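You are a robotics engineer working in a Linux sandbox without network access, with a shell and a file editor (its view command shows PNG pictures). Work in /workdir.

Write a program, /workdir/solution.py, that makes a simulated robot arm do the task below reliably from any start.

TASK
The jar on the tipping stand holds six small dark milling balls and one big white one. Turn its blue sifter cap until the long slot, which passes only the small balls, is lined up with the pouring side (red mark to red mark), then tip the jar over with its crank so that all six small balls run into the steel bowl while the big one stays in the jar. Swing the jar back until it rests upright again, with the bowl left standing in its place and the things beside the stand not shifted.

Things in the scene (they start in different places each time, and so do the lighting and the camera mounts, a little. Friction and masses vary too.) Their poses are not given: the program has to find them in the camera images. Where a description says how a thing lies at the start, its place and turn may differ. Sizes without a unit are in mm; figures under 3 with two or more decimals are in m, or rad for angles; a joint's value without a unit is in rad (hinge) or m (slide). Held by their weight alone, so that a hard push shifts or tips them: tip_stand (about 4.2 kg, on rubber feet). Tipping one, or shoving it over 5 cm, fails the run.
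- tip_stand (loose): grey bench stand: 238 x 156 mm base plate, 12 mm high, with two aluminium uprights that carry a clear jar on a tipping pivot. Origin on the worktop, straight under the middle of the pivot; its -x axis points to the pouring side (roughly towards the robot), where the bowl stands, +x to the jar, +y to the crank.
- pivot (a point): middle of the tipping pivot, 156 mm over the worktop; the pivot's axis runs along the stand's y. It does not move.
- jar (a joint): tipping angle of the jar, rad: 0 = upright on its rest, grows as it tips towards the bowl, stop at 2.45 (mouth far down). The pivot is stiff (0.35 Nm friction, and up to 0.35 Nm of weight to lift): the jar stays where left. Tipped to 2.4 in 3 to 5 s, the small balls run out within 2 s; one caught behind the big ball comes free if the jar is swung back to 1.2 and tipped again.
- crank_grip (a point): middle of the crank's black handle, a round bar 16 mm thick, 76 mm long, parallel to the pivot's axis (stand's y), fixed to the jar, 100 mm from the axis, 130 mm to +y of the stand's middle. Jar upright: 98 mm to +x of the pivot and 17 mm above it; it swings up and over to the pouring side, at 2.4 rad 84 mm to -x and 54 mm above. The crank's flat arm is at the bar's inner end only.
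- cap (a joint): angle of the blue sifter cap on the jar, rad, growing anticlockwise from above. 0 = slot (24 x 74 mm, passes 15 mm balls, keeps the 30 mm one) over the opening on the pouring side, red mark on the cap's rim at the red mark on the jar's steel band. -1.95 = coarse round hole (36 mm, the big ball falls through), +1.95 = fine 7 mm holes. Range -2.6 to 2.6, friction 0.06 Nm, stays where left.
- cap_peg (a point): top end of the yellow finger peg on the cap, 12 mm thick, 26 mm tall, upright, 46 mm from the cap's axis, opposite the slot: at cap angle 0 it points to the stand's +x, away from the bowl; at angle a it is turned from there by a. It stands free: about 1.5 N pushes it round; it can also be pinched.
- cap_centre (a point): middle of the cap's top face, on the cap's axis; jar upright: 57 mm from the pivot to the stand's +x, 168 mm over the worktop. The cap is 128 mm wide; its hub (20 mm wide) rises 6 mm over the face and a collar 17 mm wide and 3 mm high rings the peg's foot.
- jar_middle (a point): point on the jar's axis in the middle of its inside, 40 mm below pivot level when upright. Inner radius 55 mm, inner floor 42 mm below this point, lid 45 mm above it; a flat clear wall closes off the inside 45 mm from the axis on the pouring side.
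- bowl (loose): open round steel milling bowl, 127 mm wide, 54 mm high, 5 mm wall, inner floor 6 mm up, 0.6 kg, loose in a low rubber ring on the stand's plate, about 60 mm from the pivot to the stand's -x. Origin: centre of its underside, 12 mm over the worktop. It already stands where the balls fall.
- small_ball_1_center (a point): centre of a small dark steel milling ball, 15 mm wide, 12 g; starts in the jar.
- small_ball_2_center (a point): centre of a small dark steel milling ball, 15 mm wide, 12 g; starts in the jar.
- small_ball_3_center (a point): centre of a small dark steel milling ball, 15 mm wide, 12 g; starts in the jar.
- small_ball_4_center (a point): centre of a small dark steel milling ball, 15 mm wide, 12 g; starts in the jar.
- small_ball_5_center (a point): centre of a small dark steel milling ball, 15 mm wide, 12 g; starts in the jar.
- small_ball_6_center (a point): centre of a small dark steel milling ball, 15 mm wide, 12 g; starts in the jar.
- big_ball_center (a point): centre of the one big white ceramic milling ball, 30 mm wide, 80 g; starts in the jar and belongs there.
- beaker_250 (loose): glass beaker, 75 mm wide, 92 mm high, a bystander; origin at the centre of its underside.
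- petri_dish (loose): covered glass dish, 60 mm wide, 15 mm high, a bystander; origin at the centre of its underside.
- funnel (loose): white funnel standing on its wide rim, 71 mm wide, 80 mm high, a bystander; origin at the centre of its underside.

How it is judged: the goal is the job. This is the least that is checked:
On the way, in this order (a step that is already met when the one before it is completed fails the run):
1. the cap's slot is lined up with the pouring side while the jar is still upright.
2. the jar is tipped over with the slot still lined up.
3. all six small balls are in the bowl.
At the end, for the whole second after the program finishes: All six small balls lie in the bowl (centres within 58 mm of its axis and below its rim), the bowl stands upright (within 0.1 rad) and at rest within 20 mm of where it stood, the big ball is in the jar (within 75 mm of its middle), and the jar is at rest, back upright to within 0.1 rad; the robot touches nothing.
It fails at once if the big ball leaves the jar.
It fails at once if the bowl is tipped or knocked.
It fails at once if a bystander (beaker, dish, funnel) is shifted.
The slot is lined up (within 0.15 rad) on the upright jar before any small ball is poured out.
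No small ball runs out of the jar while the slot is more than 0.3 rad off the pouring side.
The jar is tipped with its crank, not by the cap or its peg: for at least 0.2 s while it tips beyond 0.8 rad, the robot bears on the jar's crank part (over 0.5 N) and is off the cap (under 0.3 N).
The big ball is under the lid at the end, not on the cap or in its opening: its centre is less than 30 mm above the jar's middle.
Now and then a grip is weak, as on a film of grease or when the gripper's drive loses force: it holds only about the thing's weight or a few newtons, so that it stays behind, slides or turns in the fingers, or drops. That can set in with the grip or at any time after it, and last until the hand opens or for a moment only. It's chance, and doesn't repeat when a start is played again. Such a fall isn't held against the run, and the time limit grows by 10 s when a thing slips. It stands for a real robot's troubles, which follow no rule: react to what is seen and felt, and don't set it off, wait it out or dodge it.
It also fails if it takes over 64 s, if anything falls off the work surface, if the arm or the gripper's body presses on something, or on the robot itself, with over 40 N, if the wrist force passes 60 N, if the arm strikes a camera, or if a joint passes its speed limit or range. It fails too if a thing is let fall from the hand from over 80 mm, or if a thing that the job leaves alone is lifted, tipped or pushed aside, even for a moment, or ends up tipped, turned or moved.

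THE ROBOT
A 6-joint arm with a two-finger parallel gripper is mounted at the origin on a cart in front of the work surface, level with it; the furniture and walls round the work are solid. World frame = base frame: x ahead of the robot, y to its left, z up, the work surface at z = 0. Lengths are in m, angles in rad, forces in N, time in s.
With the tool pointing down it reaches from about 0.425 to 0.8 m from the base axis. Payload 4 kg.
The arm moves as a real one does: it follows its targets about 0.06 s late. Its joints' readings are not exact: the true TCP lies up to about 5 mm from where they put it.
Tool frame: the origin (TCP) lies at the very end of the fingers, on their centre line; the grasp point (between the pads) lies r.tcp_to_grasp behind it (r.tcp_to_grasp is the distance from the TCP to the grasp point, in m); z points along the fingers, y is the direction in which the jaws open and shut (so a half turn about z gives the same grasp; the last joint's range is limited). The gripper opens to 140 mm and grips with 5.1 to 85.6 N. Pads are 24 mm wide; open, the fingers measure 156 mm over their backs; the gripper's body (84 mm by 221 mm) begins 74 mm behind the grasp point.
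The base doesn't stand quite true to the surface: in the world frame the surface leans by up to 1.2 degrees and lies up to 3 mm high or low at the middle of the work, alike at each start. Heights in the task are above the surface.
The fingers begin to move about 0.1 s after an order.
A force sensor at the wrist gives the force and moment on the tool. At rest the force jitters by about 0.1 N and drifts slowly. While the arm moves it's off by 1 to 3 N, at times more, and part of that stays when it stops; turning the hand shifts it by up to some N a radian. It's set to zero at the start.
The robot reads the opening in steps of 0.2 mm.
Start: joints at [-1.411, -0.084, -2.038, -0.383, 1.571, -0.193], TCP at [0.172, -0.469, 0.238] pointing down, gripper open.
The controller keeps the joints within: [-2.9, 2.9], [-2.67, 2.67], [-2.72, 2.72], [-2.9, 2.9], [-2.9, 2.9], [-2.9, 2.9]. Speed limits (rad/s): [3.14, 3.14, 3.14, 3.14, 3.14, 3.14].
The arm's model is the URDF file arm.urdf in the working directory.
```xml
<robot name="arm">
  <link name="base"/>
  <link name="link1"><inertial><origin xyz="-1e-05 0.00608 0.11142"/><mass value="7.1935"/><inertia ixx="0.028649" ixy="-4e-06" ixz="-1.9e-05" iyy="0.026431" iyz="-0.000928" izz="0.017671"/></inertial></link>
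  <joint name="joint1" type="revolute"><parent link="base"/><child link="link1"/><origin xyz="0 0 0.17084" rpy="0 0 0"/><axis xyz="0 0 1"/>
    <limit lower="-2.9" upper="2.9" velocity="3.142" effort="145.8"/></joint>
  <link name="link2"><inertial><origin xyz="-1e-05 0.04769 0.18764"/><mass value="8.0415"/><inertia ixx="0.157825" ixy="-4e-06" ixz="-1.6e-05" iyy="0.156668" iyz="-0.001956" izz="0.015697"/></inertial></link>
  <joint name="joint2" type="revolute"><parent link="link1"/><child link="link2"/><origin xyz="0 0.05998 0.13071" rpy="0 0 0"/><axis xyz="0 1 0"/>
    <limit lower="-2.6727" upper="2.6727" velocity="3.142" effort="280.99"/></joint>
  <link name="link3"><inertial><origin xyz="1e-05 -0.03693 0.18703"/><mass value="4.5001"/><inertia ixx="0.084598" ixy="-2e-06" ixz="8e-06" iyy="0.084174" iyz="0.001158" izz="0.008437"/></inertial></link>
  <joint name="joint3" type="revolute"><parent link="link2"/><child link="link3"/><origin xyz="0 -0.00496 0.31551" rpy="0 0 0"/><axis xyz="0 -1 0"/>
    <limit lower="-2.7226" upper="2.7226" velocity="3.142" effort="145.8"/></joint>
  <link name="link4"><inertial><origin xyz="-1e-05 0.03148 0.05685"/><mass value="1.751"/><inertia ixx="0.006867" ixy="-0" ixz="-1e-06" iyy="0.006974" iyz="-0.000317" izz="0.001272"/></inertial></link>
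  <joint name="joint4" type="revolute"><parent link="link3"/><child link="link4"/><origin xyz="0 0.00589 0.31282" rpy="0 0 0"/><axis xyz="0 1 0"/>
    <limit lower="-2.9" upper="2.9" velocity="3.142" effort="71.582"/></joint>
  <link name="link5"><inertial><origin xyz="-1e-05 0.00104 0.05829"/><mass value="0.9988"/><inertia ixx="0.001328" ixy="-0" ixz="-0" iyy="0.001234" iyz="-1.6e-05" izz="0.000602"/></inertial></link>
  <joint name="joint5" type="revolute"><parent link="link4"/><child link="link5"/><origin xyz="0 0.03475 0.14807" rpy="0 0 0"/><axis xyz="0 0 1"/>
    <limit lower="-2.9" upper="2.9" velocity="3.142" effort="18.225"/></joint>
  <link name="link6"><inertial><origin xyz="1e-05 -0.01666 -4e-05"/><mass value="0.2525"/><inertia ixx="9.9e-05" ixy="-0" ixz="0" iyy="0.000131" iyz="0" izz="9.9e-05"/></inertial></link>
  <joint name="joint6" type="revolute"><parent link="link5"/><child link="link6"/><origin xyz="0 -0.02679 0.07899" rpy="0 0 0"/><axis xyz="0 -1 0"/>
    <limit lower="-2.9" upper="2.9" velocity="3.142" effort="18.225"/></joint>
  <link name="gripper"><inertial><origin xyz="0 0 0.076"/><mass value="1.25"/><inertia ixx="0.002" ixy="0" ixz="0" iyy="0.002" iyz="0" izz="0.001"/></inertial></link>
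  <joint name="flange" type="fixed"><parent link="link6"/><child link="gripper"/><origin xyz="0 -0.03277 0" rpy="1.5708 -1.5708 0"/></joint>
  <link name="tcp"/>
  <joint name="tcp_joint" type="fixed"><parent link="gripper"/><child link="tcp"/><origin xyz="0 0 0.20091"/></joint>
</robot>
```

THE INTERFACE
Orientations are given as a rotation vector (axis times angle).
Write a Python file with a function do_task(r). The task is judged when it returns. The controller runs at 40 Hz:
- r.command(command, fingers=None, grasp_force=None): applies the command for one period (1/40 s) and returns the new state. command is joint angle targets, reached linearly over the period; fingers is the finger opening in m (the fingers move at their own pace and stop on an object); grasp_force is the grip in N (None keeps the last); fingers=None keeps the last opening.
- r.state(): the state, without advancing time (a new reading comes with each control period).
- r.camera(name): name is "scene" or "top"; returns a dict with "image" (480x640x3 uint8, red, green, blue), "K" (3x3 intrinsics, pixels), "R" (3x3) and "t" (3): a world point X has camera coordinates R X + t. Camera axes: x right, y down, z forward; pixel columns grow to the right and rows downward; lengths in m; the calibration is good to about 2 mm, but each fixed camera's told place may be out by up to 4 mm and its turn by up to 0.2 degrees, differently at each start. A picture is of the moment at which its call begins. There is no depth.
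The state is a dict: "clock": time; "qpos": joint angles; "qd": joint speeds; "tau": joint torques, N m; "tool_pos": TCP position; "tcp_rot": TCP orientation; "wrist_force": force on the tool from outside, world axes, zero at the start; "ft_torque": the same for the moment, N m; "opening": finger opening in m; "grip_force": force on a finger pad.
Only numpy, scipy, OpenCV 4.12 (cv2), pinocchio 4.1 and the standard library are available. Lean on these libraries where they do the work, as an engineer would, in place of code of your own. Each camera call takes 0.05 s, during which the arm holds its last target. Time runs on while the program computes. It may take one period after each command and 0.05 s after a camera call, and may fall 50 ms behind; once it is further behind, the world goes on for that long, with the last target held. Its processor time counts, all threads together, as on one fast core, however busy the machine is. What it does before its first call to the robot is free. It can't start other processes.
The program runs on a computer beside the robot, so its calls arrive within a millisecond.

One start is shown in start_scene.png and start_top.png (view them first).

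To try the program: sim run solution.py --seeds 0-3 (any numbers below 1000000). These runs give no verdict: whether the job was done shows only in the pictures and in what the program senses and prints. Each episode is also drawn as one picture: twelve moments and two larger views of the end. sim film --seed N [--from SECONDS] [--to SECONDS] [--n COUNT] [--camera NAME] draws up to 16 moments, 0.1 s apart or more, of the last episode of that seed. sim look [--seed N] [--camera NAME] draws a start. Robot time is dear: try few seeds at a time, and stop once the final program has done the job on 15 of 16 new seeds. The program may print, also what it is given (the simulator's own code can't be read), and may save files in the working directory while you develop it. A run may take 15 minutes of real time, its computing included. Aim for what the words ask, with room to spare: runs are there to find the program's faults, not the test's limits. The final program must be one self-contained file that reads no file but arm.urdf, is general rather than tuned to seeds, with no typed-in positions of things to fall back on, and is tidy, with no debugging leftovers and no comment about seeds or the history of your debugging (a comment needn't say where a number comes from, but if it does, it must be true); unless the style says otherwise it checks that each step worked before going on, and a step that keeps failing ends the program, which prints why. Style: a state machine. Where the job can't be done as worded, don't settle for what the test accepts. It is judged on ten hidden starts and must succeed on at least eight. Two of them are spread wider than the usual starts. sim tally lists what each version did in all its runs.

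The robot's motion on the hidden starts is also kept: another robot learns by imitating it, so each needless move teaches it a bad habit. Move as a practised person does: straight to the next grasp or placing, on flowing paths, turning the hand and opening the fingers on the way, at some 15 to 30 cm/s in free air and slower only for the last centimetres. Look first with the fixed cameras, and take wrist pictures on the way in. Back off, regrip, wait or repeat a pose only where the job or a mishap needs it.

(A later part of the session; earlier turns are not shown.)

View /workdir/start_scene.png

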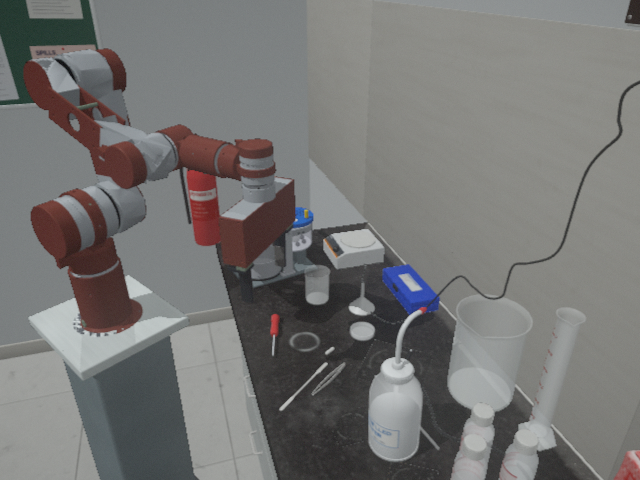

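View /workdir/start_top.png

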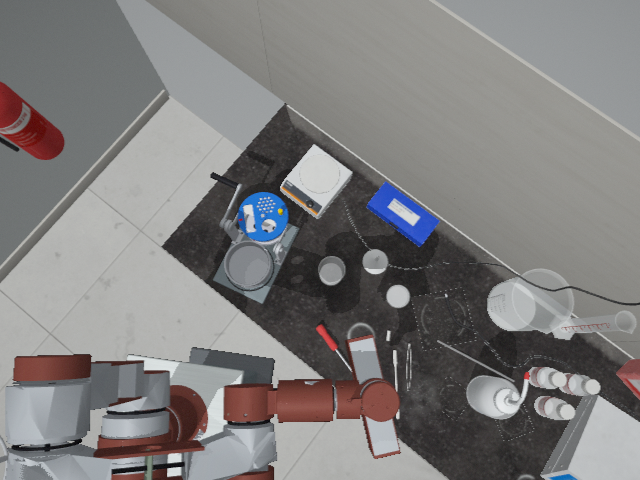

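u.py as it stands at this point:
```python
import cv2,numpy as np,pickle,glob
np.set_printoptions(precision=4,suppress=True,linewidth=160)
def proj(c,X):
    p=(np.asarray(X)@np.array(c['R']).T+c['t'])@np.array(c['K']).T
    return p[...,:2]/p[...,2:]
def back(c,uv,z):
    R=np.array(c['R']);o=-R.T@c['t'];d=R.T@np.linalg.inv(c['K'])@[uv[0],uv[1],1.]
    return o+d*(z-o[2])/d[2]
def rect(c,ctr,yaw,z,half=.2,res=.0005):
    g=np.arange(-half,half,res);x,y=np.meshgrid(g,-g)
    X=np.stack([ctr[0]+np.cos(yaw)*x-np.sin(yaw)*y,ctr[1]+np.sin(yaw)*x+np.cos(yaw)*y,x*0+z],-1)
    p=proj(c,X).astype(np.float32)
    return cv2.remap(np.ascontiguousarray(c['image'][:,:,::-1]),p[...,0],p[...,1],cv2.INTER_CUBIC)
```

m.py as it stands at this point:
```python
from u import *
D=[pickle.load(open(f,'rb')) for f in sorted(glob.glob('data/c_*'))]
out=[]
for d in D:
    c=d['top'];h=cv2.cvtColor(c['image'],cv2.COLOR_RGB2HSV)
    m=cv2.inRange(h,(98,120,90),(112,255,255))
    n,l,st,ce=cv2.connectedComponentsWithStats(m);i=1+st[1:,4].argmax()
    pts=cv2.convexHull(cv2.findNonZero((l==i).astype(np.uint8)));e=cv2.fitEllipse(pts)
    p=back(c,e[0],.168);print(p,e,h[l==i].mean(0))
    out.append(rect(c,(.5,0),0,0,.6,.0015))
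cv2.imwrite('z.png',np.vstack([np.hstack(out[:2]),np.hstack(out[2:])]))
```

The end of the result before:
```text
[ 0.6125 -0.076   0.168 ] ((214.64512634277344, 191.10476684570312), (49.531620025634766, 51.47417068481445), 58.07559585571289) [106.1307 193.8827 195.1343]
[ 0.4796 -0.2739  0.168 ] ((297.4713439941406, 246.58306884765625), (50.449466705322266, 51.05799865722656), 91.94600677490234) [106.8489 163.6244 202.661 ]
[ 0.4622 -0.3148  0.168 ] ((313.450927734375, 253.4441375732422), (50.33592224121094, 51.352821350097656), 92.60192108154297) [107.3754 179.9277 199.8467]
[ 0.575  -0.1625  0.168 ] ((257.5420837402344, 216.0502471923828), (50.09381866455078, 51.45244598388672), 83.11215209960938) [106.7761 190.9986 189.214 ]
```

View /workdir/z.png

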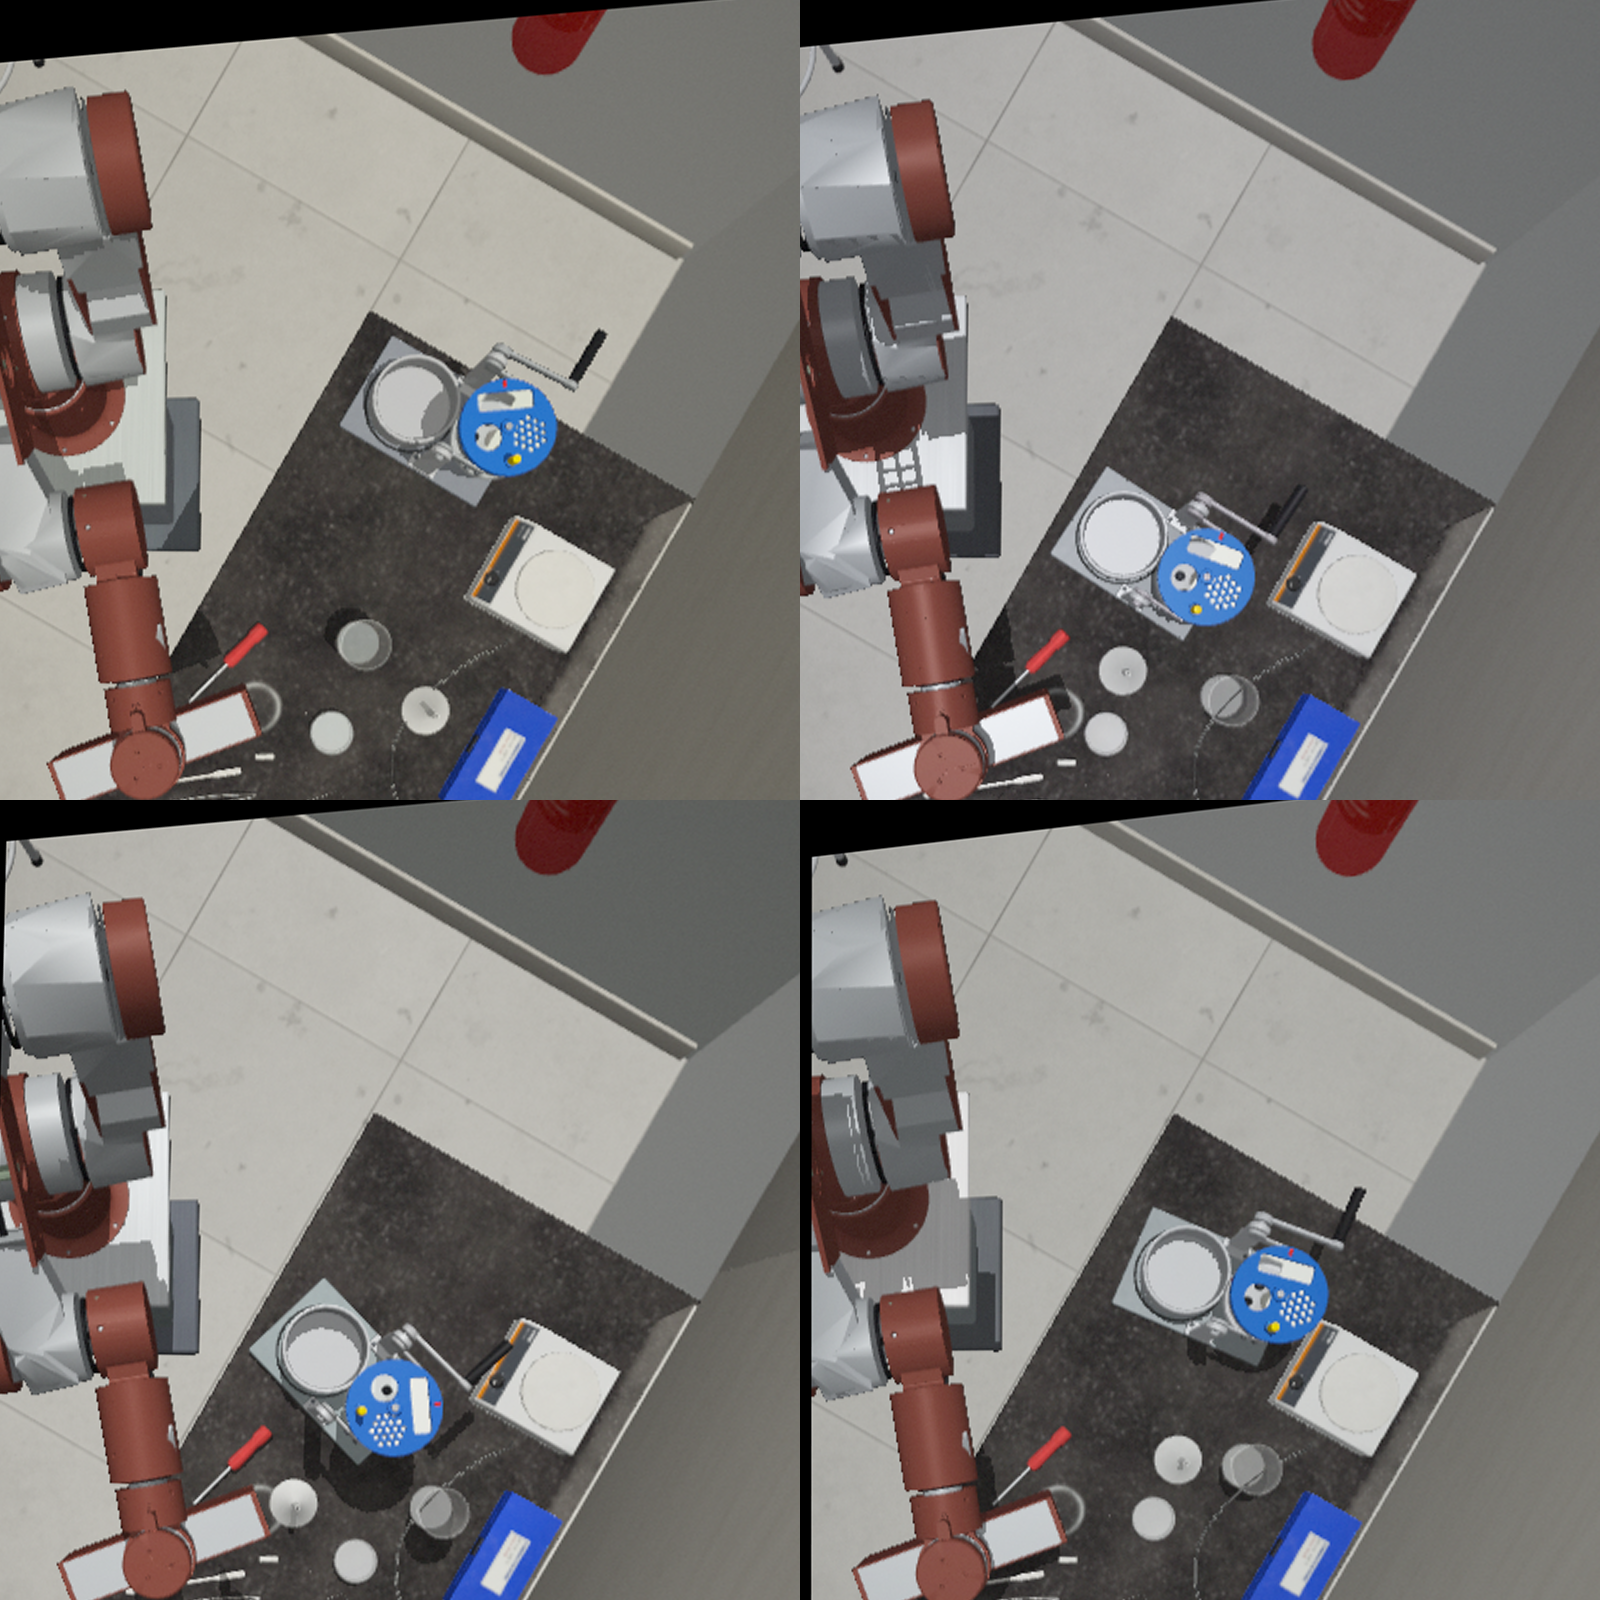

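```bash
cd /workdir; cat > m.py <<'E'
from u import *
D=[pickle.load(open(f,'rb')) for f in sorted(glob.glob('data/c_*'))]
C=[(.6125,-.076),(.4796,-.2739),(.4622,-.3148),(.575,-.1625)];Y=[-.53,-.52,-.8,-.36]
out=[]
for k in (0,2,3):
    c=D[k]['top'];o=np.array(C[k])-.057*np.array([np.cos(Y[k]),np.sin(Y[k])])
    row=[]
    for z in (.012,.066,.168):
        im=rect(c,o,Y[k],z,.18,.0006)
        for g in range(-150,151,50):
            p=int(300+g/.6);cv2.line(im,(p,0),(p,600),(0,200,0),1);cv2.line(im,(0,p),(600,p),(0,200,0),1)
        row.append(im[:600,:600])
    out.append(np.hstack(row))
cv2.imwrite('z.png',np.vstack(out))
E
python3 m.py
```

View /workdir/z.png

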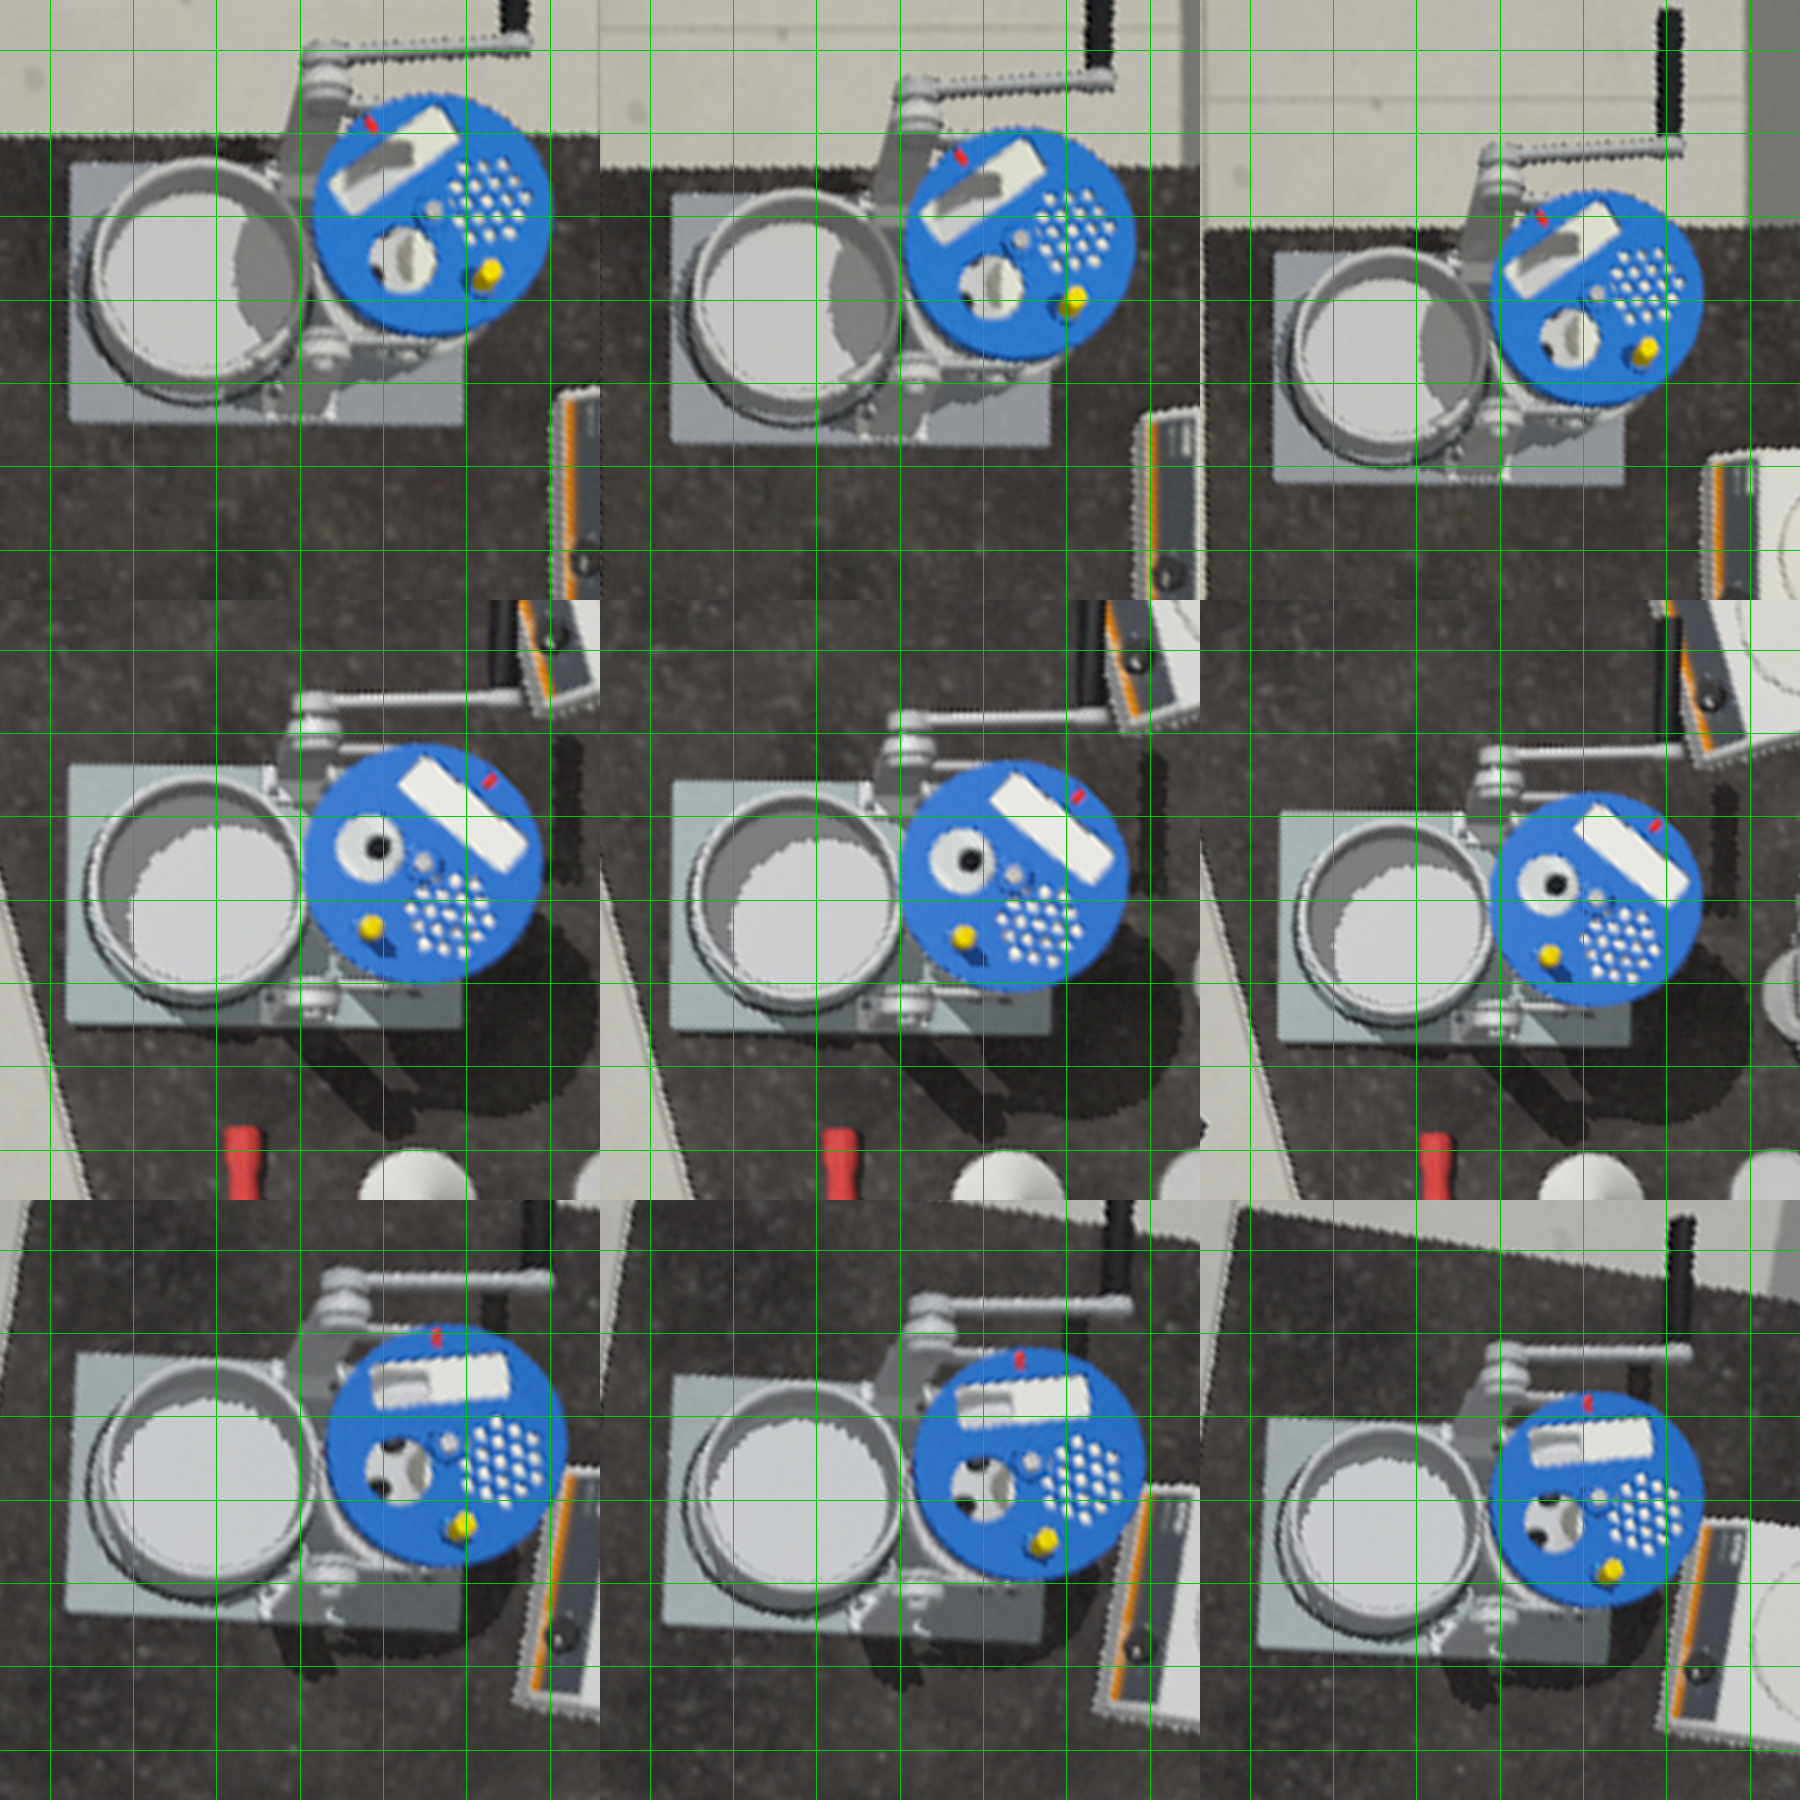

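```bash
cd /workdir; cat > ik.py <<'E'
import pinocchio as pin,numpy as np
from scipy.spatial.transform import Rotation as Ro
np.set_printoptions(precision=2,suppress=True,linewidth=160)
m=pin.buildModelFromUrdf('arm.urdf');d=m.createData();f=m.getFrameId('tcp')
q0=np.array([-1.4114,-0.0838,-2.0473,-0.3786,1.5708,-0.1925])
pin.framesForwardKinematics(m,d,q0);print(d.oMf[f])
def ik(p,R,q):
    for i in range(200):
        pin.framesForwardKinematics(m,d,q);T=d.oMf[f]
        e=np.r_[p-T.translation,pin.log3(R@T.rotation.T)]
        if np.linalg.norm(e)<1e-6:break
        J=pin.computeFrameJacobian(m,d,q,f,pin.LOCAL_WORLD_ALIGNED)
        q=q+.5*J.T@np.linalg.solve(J@J.T+1e-5*np.eye(6),e)
    return q,np.linalg.norm(e)
for o,yaw in(((.563,-.047),-.53),((.422,-.274),-.8),((.43,-.245),-.52),((.39,-.23),-.5)):
  S=Ro.from_euler('z',yaw).as_matrix();print(o,yaw)
  for th,tl in((0,.7),(0,.4),(0,0),(1.2,0),(2.4,0),(2.4,-.3),(2.4,-.6)):
    p=np.r_[o,.156]+S@[.1*np.cos(th+.172),.135,.1*np.sin(th+.172)]
    R=S@Ro.from_euler('y',tl).as_matrix()@np.array([[0,-1,0],[-1,0,0],[0,0,-1.]])
    q,e=ik(p+R[:,2]*.02,R,q0);pin.forwardKinematics(m,d,q);print(th,tl,q,round(e,4),d.oMi[4].translation)
E
python3 ik.py
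```

```text
  R =
    0.34466   -0.938725 -0.00223142
  -0.938626   -0.344656   0.0139263
  -0.013842 -0.00270536   -0.999901
  p =  0.171582 -0.464618  0.232594

(0.563, -0.047) -0.53
0 0.7 [-0.18  1.54  0.51  1.21  1.79  1.84] 0.1436 [ 0.59 -0.05  0.47]
0 0.4 [-0.15  1.01 -0.53  0.4   1.71  1.92] 0.0 [ 0.58 -0.03  0.48]
0 0 [-0.11  0.68 -1.32 -0.44  1.57  1.99] 0.0 [0.49 0.01 0.41]
1.2 0 [-0.06  0.39 -1.5  -0.32  1.57  2.04] 0.0 [0.42 0.04 0.49]
2.4 0 [ 0.03  0.21 -1.9  -0.54  1.57  2.13] 0.0 [0.33 0.07 0.45]
2.4 -0.3 [ 0.1   0.23 -2.14 -1.04  1.39  2.18] 0.0 [0.28 0.09 0.38]
2.4 -0.6 [  0.19 -12.13  -2.27  10.96   1.19   2.19] 0.0 [0.25 0.11 0.3 ]
(0.422, -0.274) -0.8
0 0.7 [-0.6   1.44  0.38  1.2   1.7   1.72] 0.007 [ 0.52 -0.28  0.5 ]
0 0.4 [-0.59  0.7  -1.07  0.19  1.65  1.77] 0.0 [ 0.46 -0.23  0.48]
0 0 [-0.55  0.47 -1.68 -0.57  1.57  1.82] 0.0 [ 0.38 -0.16  0.41]
1.2 0 [-0.52  0.14 -1.83 -0.39  1.57  1.85] 0.0 [ 0.32 -0.11  0.49]
2.4 0 [-0.46 -0.08 -2.21 -0.56  1.57  1.91] 0.0 [ 0.24 -0.05  0.45]
2.4 -0.3 [-0.4  -0.05 -2.49 -1.15  1.45  1.96] 0.0 [ 0.2  -0.02  0.38]
2.4 -0.6 [-0.32  0.34 -2.63 -1.95  1.31  1.97] 0.0 [0.17 0.01 0.29]
(0.43, -0.245) -0.52
0 0.7 [-0.47  1.03 -0.42  0.82  1.61  1.61] 0.0 [ 0.55 -0.21  0.5 ]
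0 0.4 [-0.46  0.61 -1.21  0.15  1.59  1.62] 0.0 [ 0.46 -0.16  0.48]
0 0 [-0.45  0.39 -1.8  -0.61  1.57  1.64] 0.0 [ 0.36 -0.11  0.41]
1.2 0 [-0.44  0.03 -1.95 -0.4   1.57  1.65] 0.0 [ 0.29 -0.07  0.49]
2.4 0 [-0.42 -0.24 -2.34 -0.53  1.57  1.67] 0.0 [ 0.2  -0.02  0.45]
2.4 -0.3 [-0.4  -0.22 -2.65 -1.16  1.54  1.68] 0.0 [0.15 0.   0.37]
2.4 -0.6 [-0.38  0.39 -2.8  -2.22  1.49  1.69] 0.0 [0.12 0.02 0.28]
(0.39, -0.23) -0.5
0 0.7 [-0.47  0.79 -0.85  0.63  1.59  1.6 ] 0.0 [ 0.51 -0.19  0.5 ]
0 0.4 [-0.46  0.47 -1.42  0.08  1.59  1.61] 0.0 [ 0.42 -0.14  0.48]
0 0 [-0.46  0.26 -1.97 -0.66  1.57  1.62] 0.0 [ 0.32 -0.09  0.41]
1.2 0 [-0.45 -0.12 -2.09 -0.39  1.57  1.62] 0.0 [ 0.25 -0.05  0.49]
2.4 0 [-0.43 -0.43 -2.46 -0.45  1.57  1.64] 0.0 [ 0.16 -0.01  0.45]
2.4 -0.3 [-0.42 -0.47 -2.78 -1.04  1.55  1.65] 0.0 [0.11 0.02 0.37]
2.4 -0.6 [-0.4  -5.79 -2.95  3.81  1.51  1.66] 0.0 [0.08 0.03 0.28]
```

```bash
cd /workdir; cat > vis.py <<'E'
import cv2
import numpy as np
import pinocchio as pin
from scipy.interpolate import BSpline
from scipy.optimize import least_squares

# The stand, in its own frame (m, rad).
PIVOT = np.array([0.0, 0.0, 0.156])
CAP = np.array([0.057, 0.0, 0.168])
CAP_RADIUS = 0.064
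PEG_ORBIT = 0.046
PEG_HEIGHT = 0.026
MARK_ORBIT = 0.057
PLATE_X = (-0.140, 0.098)
PLATE_Y = 0.078
PLATE_Z = 0.012


class Failure(Exception):
    """A step cannot be done; the message says why."""


def rot_z(angle):
    return pin.rpy.rpyToMatrix(0.0, 0.0, float(angle))


def wrap(angle):
    return (angle + np.pi) % (2 * np.pi) - np.pi


def heading(angle):
    """Horizontal unit vector(s) at the given angle(s)."""
    return np.stack([np.cos(angle), np.sin(angle), np.zeros_like(angle)], -1)


class View:
    """One calibrated picture."""

    def __init__(self, shot):
        self.image = np.ascontiguousarray(shot["image"])
        self.K, self.R, self.t = (np.asarray(shot[k], float) for k in "KRt")
        self.eye = -self.R.T @ self.t

    def project(self, points):
        p = (points @ self.R.T + self.t) @ self.K.T
        return p[..., :2] / p[..., 2:]

    def on_plane(self, pixel, z):
        ray = self.R.T @ np.linalg.solve(self.K, [pixel[0], pixel[1], 1.0])
        return self.eye + ray * (z - self.eye[2]) / ray[2]

    def sample(self, points):
        """Colours seen at a 2-d array of world points."""
        pixels = self.project(points).astype(np.float32)
        return cv2.remap(self.image, pixels, None, cv2.INTER_LINEAR).astype(np.float32)

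    def edges(self, points, normals, measure, reach):
        """Where measure(colour) falls most steeply along each normal, and by how much."""
        steps = np.arange(-reach - 0.002, reach + 0.0021, 0.0005)
        profile = measure(self.sample(points[:, None] + steps[:, None] * normals[:, None]))
        fall = profile[:, :-8] - profile[:, 8:]
        peak = fall.max(1, keepdims=True)
        near = np.abs(np.arange(fall.shape[1]) - fall.argmax(1)[:, None]) <= 5
        weight = np.clip(fall - 0.5 * peak, 0, None) * near + 1e-9
        shift = weight @ steps[4:-4] / weight.sum(1)
        return points + shift[:, None] * normals, peak[:, 0]


def brightness(rgb):
    return np.log(rgb.mean(-1) + 20)


def blueness(rgb):
    return rgb[..., 2] - rgb[..., 0]


def yellowness(rgb):
    return np.minimum(rgb[..., 0], rgb[..., 1]) - rgb[..., 2]


def redness(rgb):
    return rgb[..., 0] - np.maximum(rgb[..., 1], rgb[..., 2])


def grid(centre, half, step):
    """A square, level grid of world points."""
    x, y = np.meshgrid(*2 * [np.arange(-half, half + step / 2, step)])
    return centre + np.stack([x, y, np.zeros_like(x)], -1)


def find_spot(view, centre, orbit, measure):
    """Centre of a coloured spot lying about `orbit` from `centre`, or None."""
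    points = grid(centre, orbit + 0.015, 0.001)
    on_ring = np.abs(np.linalg.norm(points - centre, axis=-1) - orbit) < 0.014
    value = measure(view.sample(points)) * on_ring
    best = np.unravel_index(cv2.GaussianBlur(np.maximum(value, 0), (0, 0), 2).argmax(), value.shape)
    weight = np.clip(value, 0, None) * (np.linalg.norm(points - points[best], axis=-1) < 0.014)
    if weight.max() < 25:
        return None
    weight = np.clip(weight - 0.2 * weight.max(), 0, 0.4 * weight.max())
    return np.tensordot(weight, points, 2) / weight.sum()


def fit_cap(view, centre):
    """Centre of the upright cap from its blue rim, or None if too little of it shows."""
    normals = heading(np.linspace(0, 2 * np.pi, 90, endpoint=False))
    for reach in (0.008, 0.004):
        rim, fall = view.edges(centre + CAP_RADIUS * normals, normals, blueness, reach)
        rim = rim[fall > 30, :2]
        if len(rim) < 50:
            return None
        fit = least_squares(lambda c: np.linalg.norm(rim - c[:2], axis=1) - c[2],
                            [*centre[:2], CAP_RADIUS], loss="soft_l1", f_scale=0.0005)
        centre = np.array([*fit.x[:2], CAP[2]])
    round_enough = abs(fit.x[2] - CAP_RADIUS) < 0.004 and np.median(np.abs(fit.fun)) < 0.001
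    return centre if round_enough else None


def find_cap(view):
    """Centre of the round blue thing of the cap's size."""
    mask = cv2.inRange(cv2.cvtColor(view.image, cv2.COLOR_RGB2HSV), (95, 90, 60), (114, 255, 255))
    for contour in cv2.findContours(mask, cv2.RETR_EXTERNAL, cv2.CHAIN_APPROX_SIMPLE)[0]:
        pixel, radius = cv2.minEnclosingCircle(contour)
        centre = view.on_plane(pixel, CAP[2])
        size = radius * (view.R @ centre + view.t)[2] / view.K[0, 0]
        if 0.8 < size / CAP_RADIUS < 1.25:
            centre = fit_cap(view, centre)
            if centre is not None:
                return centre
    return None


def plate_outline():
    """Points on the parts of the plate's edge that show from above, with outward normals."""
    (near, far), y = PLATE_X, PLATE_Y
    sides = [((near, 0.004 - y), (near, y - 0.004), 30, (-1, 0)),
             ((near + 0.004, -y), (far - 0.004, -y), 46, (0, -1)),
             ((near + 0.004, y), (near + 0.045, y), 9, (0, 1)),
             ((far, 0.004 - y), (far, 0.018 - y), 4, (1, 0))]
    points = np.vstack([np.linspace((*a, PLATE_Z), (*b, PLATE_Z), n) for a, b, n, _ in sides])
    normals = np.vstack([np.tile((*normal, 0.0), (n, 1)) for _, _, n, normal in sides])
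    return points, normals


def find_yaw(view, cap):
    """The stand's heading, from the edges of its pale plate on the dark worktop, or None."""
    points, normals = plate_outline()

    def placed(yaw):
        turn = rot_z(yaw)
        return cap + (points - CAP) @ turn.T, normals @ turn.T

    yaws = np.arange(-np.pi, np.pi, 0.03)
    where, outward = (np.array(a) for a in zip(*map(placed, yaws)))
    contrast = (brightness(view.sample(where - 0.005 * outward))
                - brightness(view.sample(where + 0.007 * outward)))
    yaw = yaws[np.clip(contrast, -0.6, 0.6).mean(1).argmax()]
    pose = np.array([*(cap - rot_z(yaw) @ CAP)[:2], yaw])
    for reach in (0.009, 0.004):
        turn = rot_z(pose[2])
        seen, fall = view.edges([*pose[:2], 0] + points @ turn.T, normals @ turn.T, brightness, reach)
        good = fall > 0.2
        if good.mean() < 0.5:
            return None

        def misfit(p):
            return (((seen - [*p[:2], 0]) @ rot_z(p[2]) - points) * normals).sum(1)[good]

        fit = least_squares(misfit, pose, loss="cauchy", f_scale=0.0008, x_scale=[1, 1, 10])
        pose = fit.x
    global DBG
    DBG = (rot_z(pose[2]).T @ (cap - [*pose[:2], 0]) - CAP, good.mean(), np.median(np.abs(fit.fun)), pose[2]-yaw)
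    return pose[2] if np.median(np.abs(fit.fun)) < 0.0012 else None


def find_cap_angle(view, cap, yaw):
    """The cap's angle, from the line from its red mark to its peg, or None."""
    peg = find_spot(view, cap + [0, 0, 0.6 * PEG_HEIGHT], PEG_ORBIT, yellowness)
    if peg is None:
        return None
    mark = find_spot(view, cap, MARK_ORBIT, redness)
    global DBG2
    ang=lambda v: wrap(np.arctan2(v[1],v[0])-yaw)
    DBG2=np.array([ang(peg-cap),ang(cap-mark),np.linalg.norm((peg-cap)[:2]),np.linalg.norm(cap-mark)]) if mark is not None else None
    line = peg - cap
    if mark is not None and np.linalg.norm(mark - cap + line * [1, 1, 0] * MARK_ORBIT / PEG_ORBIT) < 0.008:
        line = peg - mark
    return wrap(np.arctan2(line[1], line[0]) - yaw)
E
cat > m.py <<'E'
from u import *
import vis,time
D=[pickle.load(open(f,'rb'))['top'] for f in sorted(glob.glob('data/c_*'))]
D+=[dict(D[1],image=cv2.imread(f'pics/look_{i}.png')[:,:,::-1]) for i in range(9,21)]
for c in D:
    t=time.time();v=vis.View(c);cap=vis.find_cap(v);y=vis.find_yaw(v,cap);a=vis.find_cap_angle(v,cap,y)
    print(cap,round(y,3),round(a,3),vis.DBG[0][:2],np.array(vis.DBG[1:]),vis.DBG2,round(time.time()-t,3))
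E
python3 m.py
```

```text
[ 0.6135 -0.0753  0.168 ] -0.539 -0.942 [-0.0005 -0.0017] [1.     0.0002 0.0226] [-0.9119 -0.9661  0.0455  0.0581] 0.033
[ 0.4799 -0.2736  0.168 ] -0.581 -1.333 [-0.0006 -0.0005] [1.     0.0002 0.0108] [-1.3274 -1.3373  0.0461  0.0573] 0.026
[ 0.4626 -0.3145  0.168 ] -0.815 -2.235 [ 0.0004 -0.0004] [1.     0.0002 0.0168] [-2.2329 -2.2359  0.0457  0.0575] 0.025
[ 0.5758 -0.1625  0.168 ] -0.412 -1.414 [-0.0007 -0.0004] [ 1.      0.0003 -0.0006] [-1.3952 -1.4287  0.046   0.0586] 0.028
[ 0.535  -0.2005  0.168 ] -0.456 -2.053 [0.0045 0.0014] [ 1.      0.0003 -0.0143] [-2.0371 -2.0661  0.045   0.0582] 0.033
[ 0.5012 -0.1849  0.168 ] -0.544 -2.371 [ 0.0009 -0.0007] [1.     0.0002 0.018 ] [-2.3713 -2.3709  0.0444  0.0568] 0.027
[ 0.6027 -0.089   0.168 ] -0.454 -1.728 [-0.0004 -0.0015] [1.     0.0002 0.0179] [-1.71   -1.742   0.0442  0.0576] 0.028
[ 0.5302 -0.1822  0.168 ] -1.116 -1.612 [ 0.0095 -0.0005] [1.     0.0003 0.0161] [-1.6075 -1.6164  0.0469  0.0595] 0.032
[ 0.5262 -0.1921  0.168 ] -0.56 -1.707 [0.0031 0.0009] [1.     0.0002 0.0019] [-1.6937 -1.7177  0.0451  0.0575] 0.03
[ 0.5364 -0.2801  0.168 ] -0.551 -2.271 [ 0.0018 -0.0008] [1.     0.0002 0.0104] [-2.2423 -2.2923  0.0442  0.0581] 0.029
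[ 0.5123 -0.1934  0.168 ] -1.003 -1.608 [ 0.0027 -0.0014] [1.     0.0002 0.009 ] [-1.6005 -1.6132  0.045   0.0576] 0.027
[ 0.4433 -0.3033  0.168 ] -0.854 -2.197 [0.0076 0.0044] [1.     0.0002 0.0075] [-2.1938 -2.2002  0.0451  0.0579] 0.03
[ 0.546  -0.1951  0.168 ] -0.561 -2.054 [ 0.0007 -0.002 ] [1.     0.0002 0.0002] [-2.0541  3.099   0.0447  0.0671] 0.028
[ 0.5988 -0.1078  0.168 ] -0.384 -2.224 [0.0003 0.0019] [ 1.      0.0002 -0.0021] [-2.2272 -2.2209  0.0454  0.0588] 0.031
[ 0.505  -0.2788  0.168 ] -0.466 -2.371 [0.007  0.0029] [1.     0.0003 0.0058] [-2.3402 -2.3934  0.045   0.0621] 0.03
[ 0.5719 -0.1459  0.168 ] -0.878 -1.183 [0.0059 0.003 ] [ 1.      0.0003 -0.0166] [-1.1628 -1.1982  0.0454  0.0582] 0.034
```

```bash
cd /workdir; cat > mot.py <<'E'

PERIOD = 0.025
CRANK_RADIUS = 0.100
CRANK_REST = np.arctan2(0.017, 0.098)
CRANK_Y = 0.135
DOWN = np.array([[0.0, -1.0, 0.0], [-1.0, 0.0, 0.0], [0.0, 0.0, -1.0]])
UP = np.array([0.0, 0.0, 1.0])


def smooth(s):
    s = np.clip(s, 0.0, 1.0)
    return s ** 3 * (10 - 15 * s + 6 * s * s)


def ramp(duration, ease=0.3):
    """Progress 0..1 per period: smooth start, steady middle, smooth stop."""
    n = max(int(round(duration / PERIOD)), 2)
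    t = (np.arange(n) + 0.5) / n
    speed = np.sin(0.5 * np.pi * np.minimum(np.minimum(t, 1 - t) / ease, 1)) ** 2
    return np.cumsum(speed) / speed.sum()


def dead(value, band):
    return value - np.clip(value, -band, band)


class Arm:
    def __init__(self, r):
        self.r = r
        self.model = pin.buildModelFromUrdf("arm.urdf")
        self.data = self.model.createData()
        self.tcp = self.model.getFrameId("tcp")
        self.state = r.state()
        self.q = np.array(self.state["qpos"])
        pin.framesForwardKinematics(self.model, self.data, self.q)
        self.pos = self.data.oMf[self.tcp].translation.copy()
        self.rot = self.data.oMf[self.tcp].rotation.copy()
        self.bias = np.zeros(3)

    def solve(self, pos, rot):
        q = self.q.copy()
        for _ in range(20):
            pin.framesForwardKinematics(self.model, self.data, q)
            now = self.data.oMf[self.tcp]
            error = np.r_[pos - now.translation, pin.log3(rot @ now.rotation.T)]
            if np.linalg.norm(error) < 1e-5:
                return q
            J = pin.computeFrameJacobian(self.model, self.data, q, self.tcp, pin.LOCAL_WORLD_ALIGNED)
            q += J.T @ np.linalg.solve(J @ J.T + 1e-6 * np.eye(6), error)
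        raise Failure("out of reach")

    def step(self, pos=None, rot=None, fingers=None, grip=None):
        pos = self.pos if pos is None else pos
        rot = self.rot if rot is None else rot
        self.q = self.solve(pos, rot)
        self.pos, self.rot = np.array(pos), rot
        self.state = self.r.command(self.q, fingers=fingers, grasp_force=grip)

    @property
    def force(self):
        return np.asarray(self.state["wrist_force"]) - self.bias

    def tare(self):
        self.bias = np.array(self.state["wrist_force"])

    def glide(self, via, rot, fingers=None, speed=0.28):
        points = np.array([self.pos, *via])
        k = min(3, len(points) - 1)
        knots = np.r_[np.zeros(k), np.linspace(0, 1, len(points) - k + 1), np.ones(k)]
        path = BSpline(knots, points, k)(np.linspace(0, 1, 200))
        along = np.r_[0, np.cumsum(np.linalg.norm(np.diff(path, axis=0), axis=1))]
        start, turn = self.rot, pin.log3(rot @ self.rot.T)
        duration = max(along[-1] / speed / 0.6, np.linalg.norm(turn) / 0.8, 0.9)
        for s in ramp(duration, 0.4):
            pos = [np.interp(s * along[-1], along, path[:, i]) for i in range(3)]
            self.step(np.array(pos), pin.exp3(turn * smooth(s / 0.92)) @ start, fingers)

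    def pinch(self, width):
        jaw = self.rot[:, 1]
        for _ in range(3):
            self.step()
        self.tare()
        for i in range(50):
            push = self.force @ jaw
            self.step(self.pos + jaw * np.clip(0.004 * dead(push, 0.4), -0.015, 0.015) * PERIOD, fingers=0.0, grip=6.0)


def do_task(r):
    arm = Arm(r)
    view = View(r.camera("top"))
    cap = find_cap(view); yaw = find_yaw(view, cap); a0 = find_cap_angle(view, cap, yaw)
    print(cap, yaw, a0)
    S = rot_z(yaw); origin = cap - S @ CAP
    peg = cap + PEG_ORBIT * heading(yaw + a0) + 0.010 * UP
    high = peg + 0.06 * UP
    r.mark('go')
    arm.glide([0.5 * (arm.pos + high), high, high, peg], rot_z(yaw + a0) @ DOWN, 0.045)
    r.mark('pinch')
    arm.pinch(0.012)
    print('offset', rot_z(yaw+a0).T @ (arm.pos - peg))
    r.snap()
    r.mark('turn')
    centre = arm.pos - PEG_ORBIT * heading(yaw + a0)
    for s in ramp(abs(a0) / 0.8+0.5):
        a = yaw + a0 * (1 - s)
        u = heading(a)
        centre = centre + u * 0.002 * dead(arm.force @ u, 1.0) * PERIOD
        arm.step(centre + PEG_ORBIT * u, rot_z(a) @ DOWN, grip=20.0)
    print('centre', S.T @ (centre - cap))
    r.mark('release')
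    for _ in range(10):
        arm.step(fingers=0.045)
    shift = (centre - cap) * [1, 1, 0]
    def bar(t):
        return origin + shift + S @ (PIVOT + [CRANK_RADIUS * np.cos(t + CRANK_REST), CRANK_Y, CRANK_RADIUS * np.sin(t + CRANK_REST)]) - 0.016 * UP
    r.mark('go')
    arm.glide([arm.pos + 0.04 * UP, bar(0) + 0.06 * UP, bar(0)+0.04*UP, bar(0)], S @ DOWN, 0.045)
    r.snap()
    view = View(r.camera("top"))
    print('cap after', find_cap(view), find_cap_angle(view, cap, yaw), DBG2)
    r.mark('pinch')
    arm.pinch(0.016)
    off = arm.pos - bar(0)
    print('offset', S.T @ off)
    r.mark('tip')
    for _ in range(6):
        arm.step(grip=30.0)
    def swing(a, b, T):
        nonlocal off
        for i,s in enumerate(ramp(T, 0.2)):
            t = a + (b - a) * s
            u = S @ [np.cos(t + CRANK_REST), 0, np.sin(t + CRANK_REST)]
            off = off + u * 0.002 * dead(arm.force @ u, 5.0) * PERIOD
            arm.step(bar(t) + off)
            r.note(t=t,off=S.T@off)
    swing(0, 2.4, 3.8)
    r.mark('pour')
    for k in range(4):
        r.snap()
        for _ in range(18): arm.step()
    r.mark('back')
    swing(2.4, 1.2, 1.5)
    r.snap()
    swing(1.2, 0, 1.5)
    r.mark('release')
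    for _ in range(10):
        arm.step(fingers=0.045)
    arm.glide([arm.pos + 0.06 * UP], arm.rot)
    r.snap()
    r.S=S
E
cat > wrap.py <<'E'

_inner = do_task
class _Rec:
    def __init__(s, r): s.r=r; s.log=[]; s.shots=[]; s.tag=''; s.tcp_to_grasp=r.tcp_to_grasp; s.S=None
    def state(s): return s.r.state()
    def mark(s,t): s.tag=t
    def note(s,**k): s.log[-1].update(k)
    def snap(s): s.camera('top'); s.camera('scene')
    def camera(s,n):
        c=s.r.camera(n); s.shots.append(dict(c,name=n,clock=s.r.state()['clock'],tag=s.tag)); return c
    def command(s,q,fingers=None,grasp_force=None):
        st=s.r.command(q,fingers=fingers,grasp_force=grasp_force); s.log.append(dict(st,cmd=np.array(q),tag=s.tag)); return st
def do_task(r):
    import pickle
    np.set_printoptions(precision=4,suppress=True)
    rec=_Rec(r)
    try: _inner(rec)
    finally:
        c=rec.shots[0]; key='%.4f'%abs(c['t'][0])
        print('log',key); pickle.dump((rec.log,rec.shots,rec.S),open('data/r_%s.pkl'%key,'wb'))
E
cat vis.py mot.py wrap.py > dev.py; time sim run dev.py --seeds 1; ls pics
```

```text
seed 1: ran (21.45 s)
  peaks (forces smoothed over 0.04 s; joint_speed as a share of its limit): {'wrist_N': 24.55, 'joint_speed': 0.73}
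  printed:
    [ 0.6135 -0.0753  0.168 ] -0.5390111790927995 -0.942273845189936
    offset [0.0041 0.     0.    ]
    centre [ 0.0004 -0.0019  0.01  ]
    cap after [ 0.6134 -0.0753  0.168 ] 0.00557725750577287 [ 0.0056 -0.3749  0.0467  0.0625]
    offset [ 0.0007 -0.      0.    ]
    log 0.3204
seed 1 drawn, picture: /workdir/pics/film_5_1.png
1 run
film_5_1.png
look_1.png
look_10.png
look_11.png
look_12.png
look_13.png
look_14.png
look_15.png
look_16.png
look_17.png
look_18.png
look_19.png
look_2.png
look_20.png
look_3.png
look_4.png
look_5.png
look_6.png
look_7.png
look_8.png
look_9.png

real	0m44.395s
user	0m0.046s
sys	0m0.009s
```

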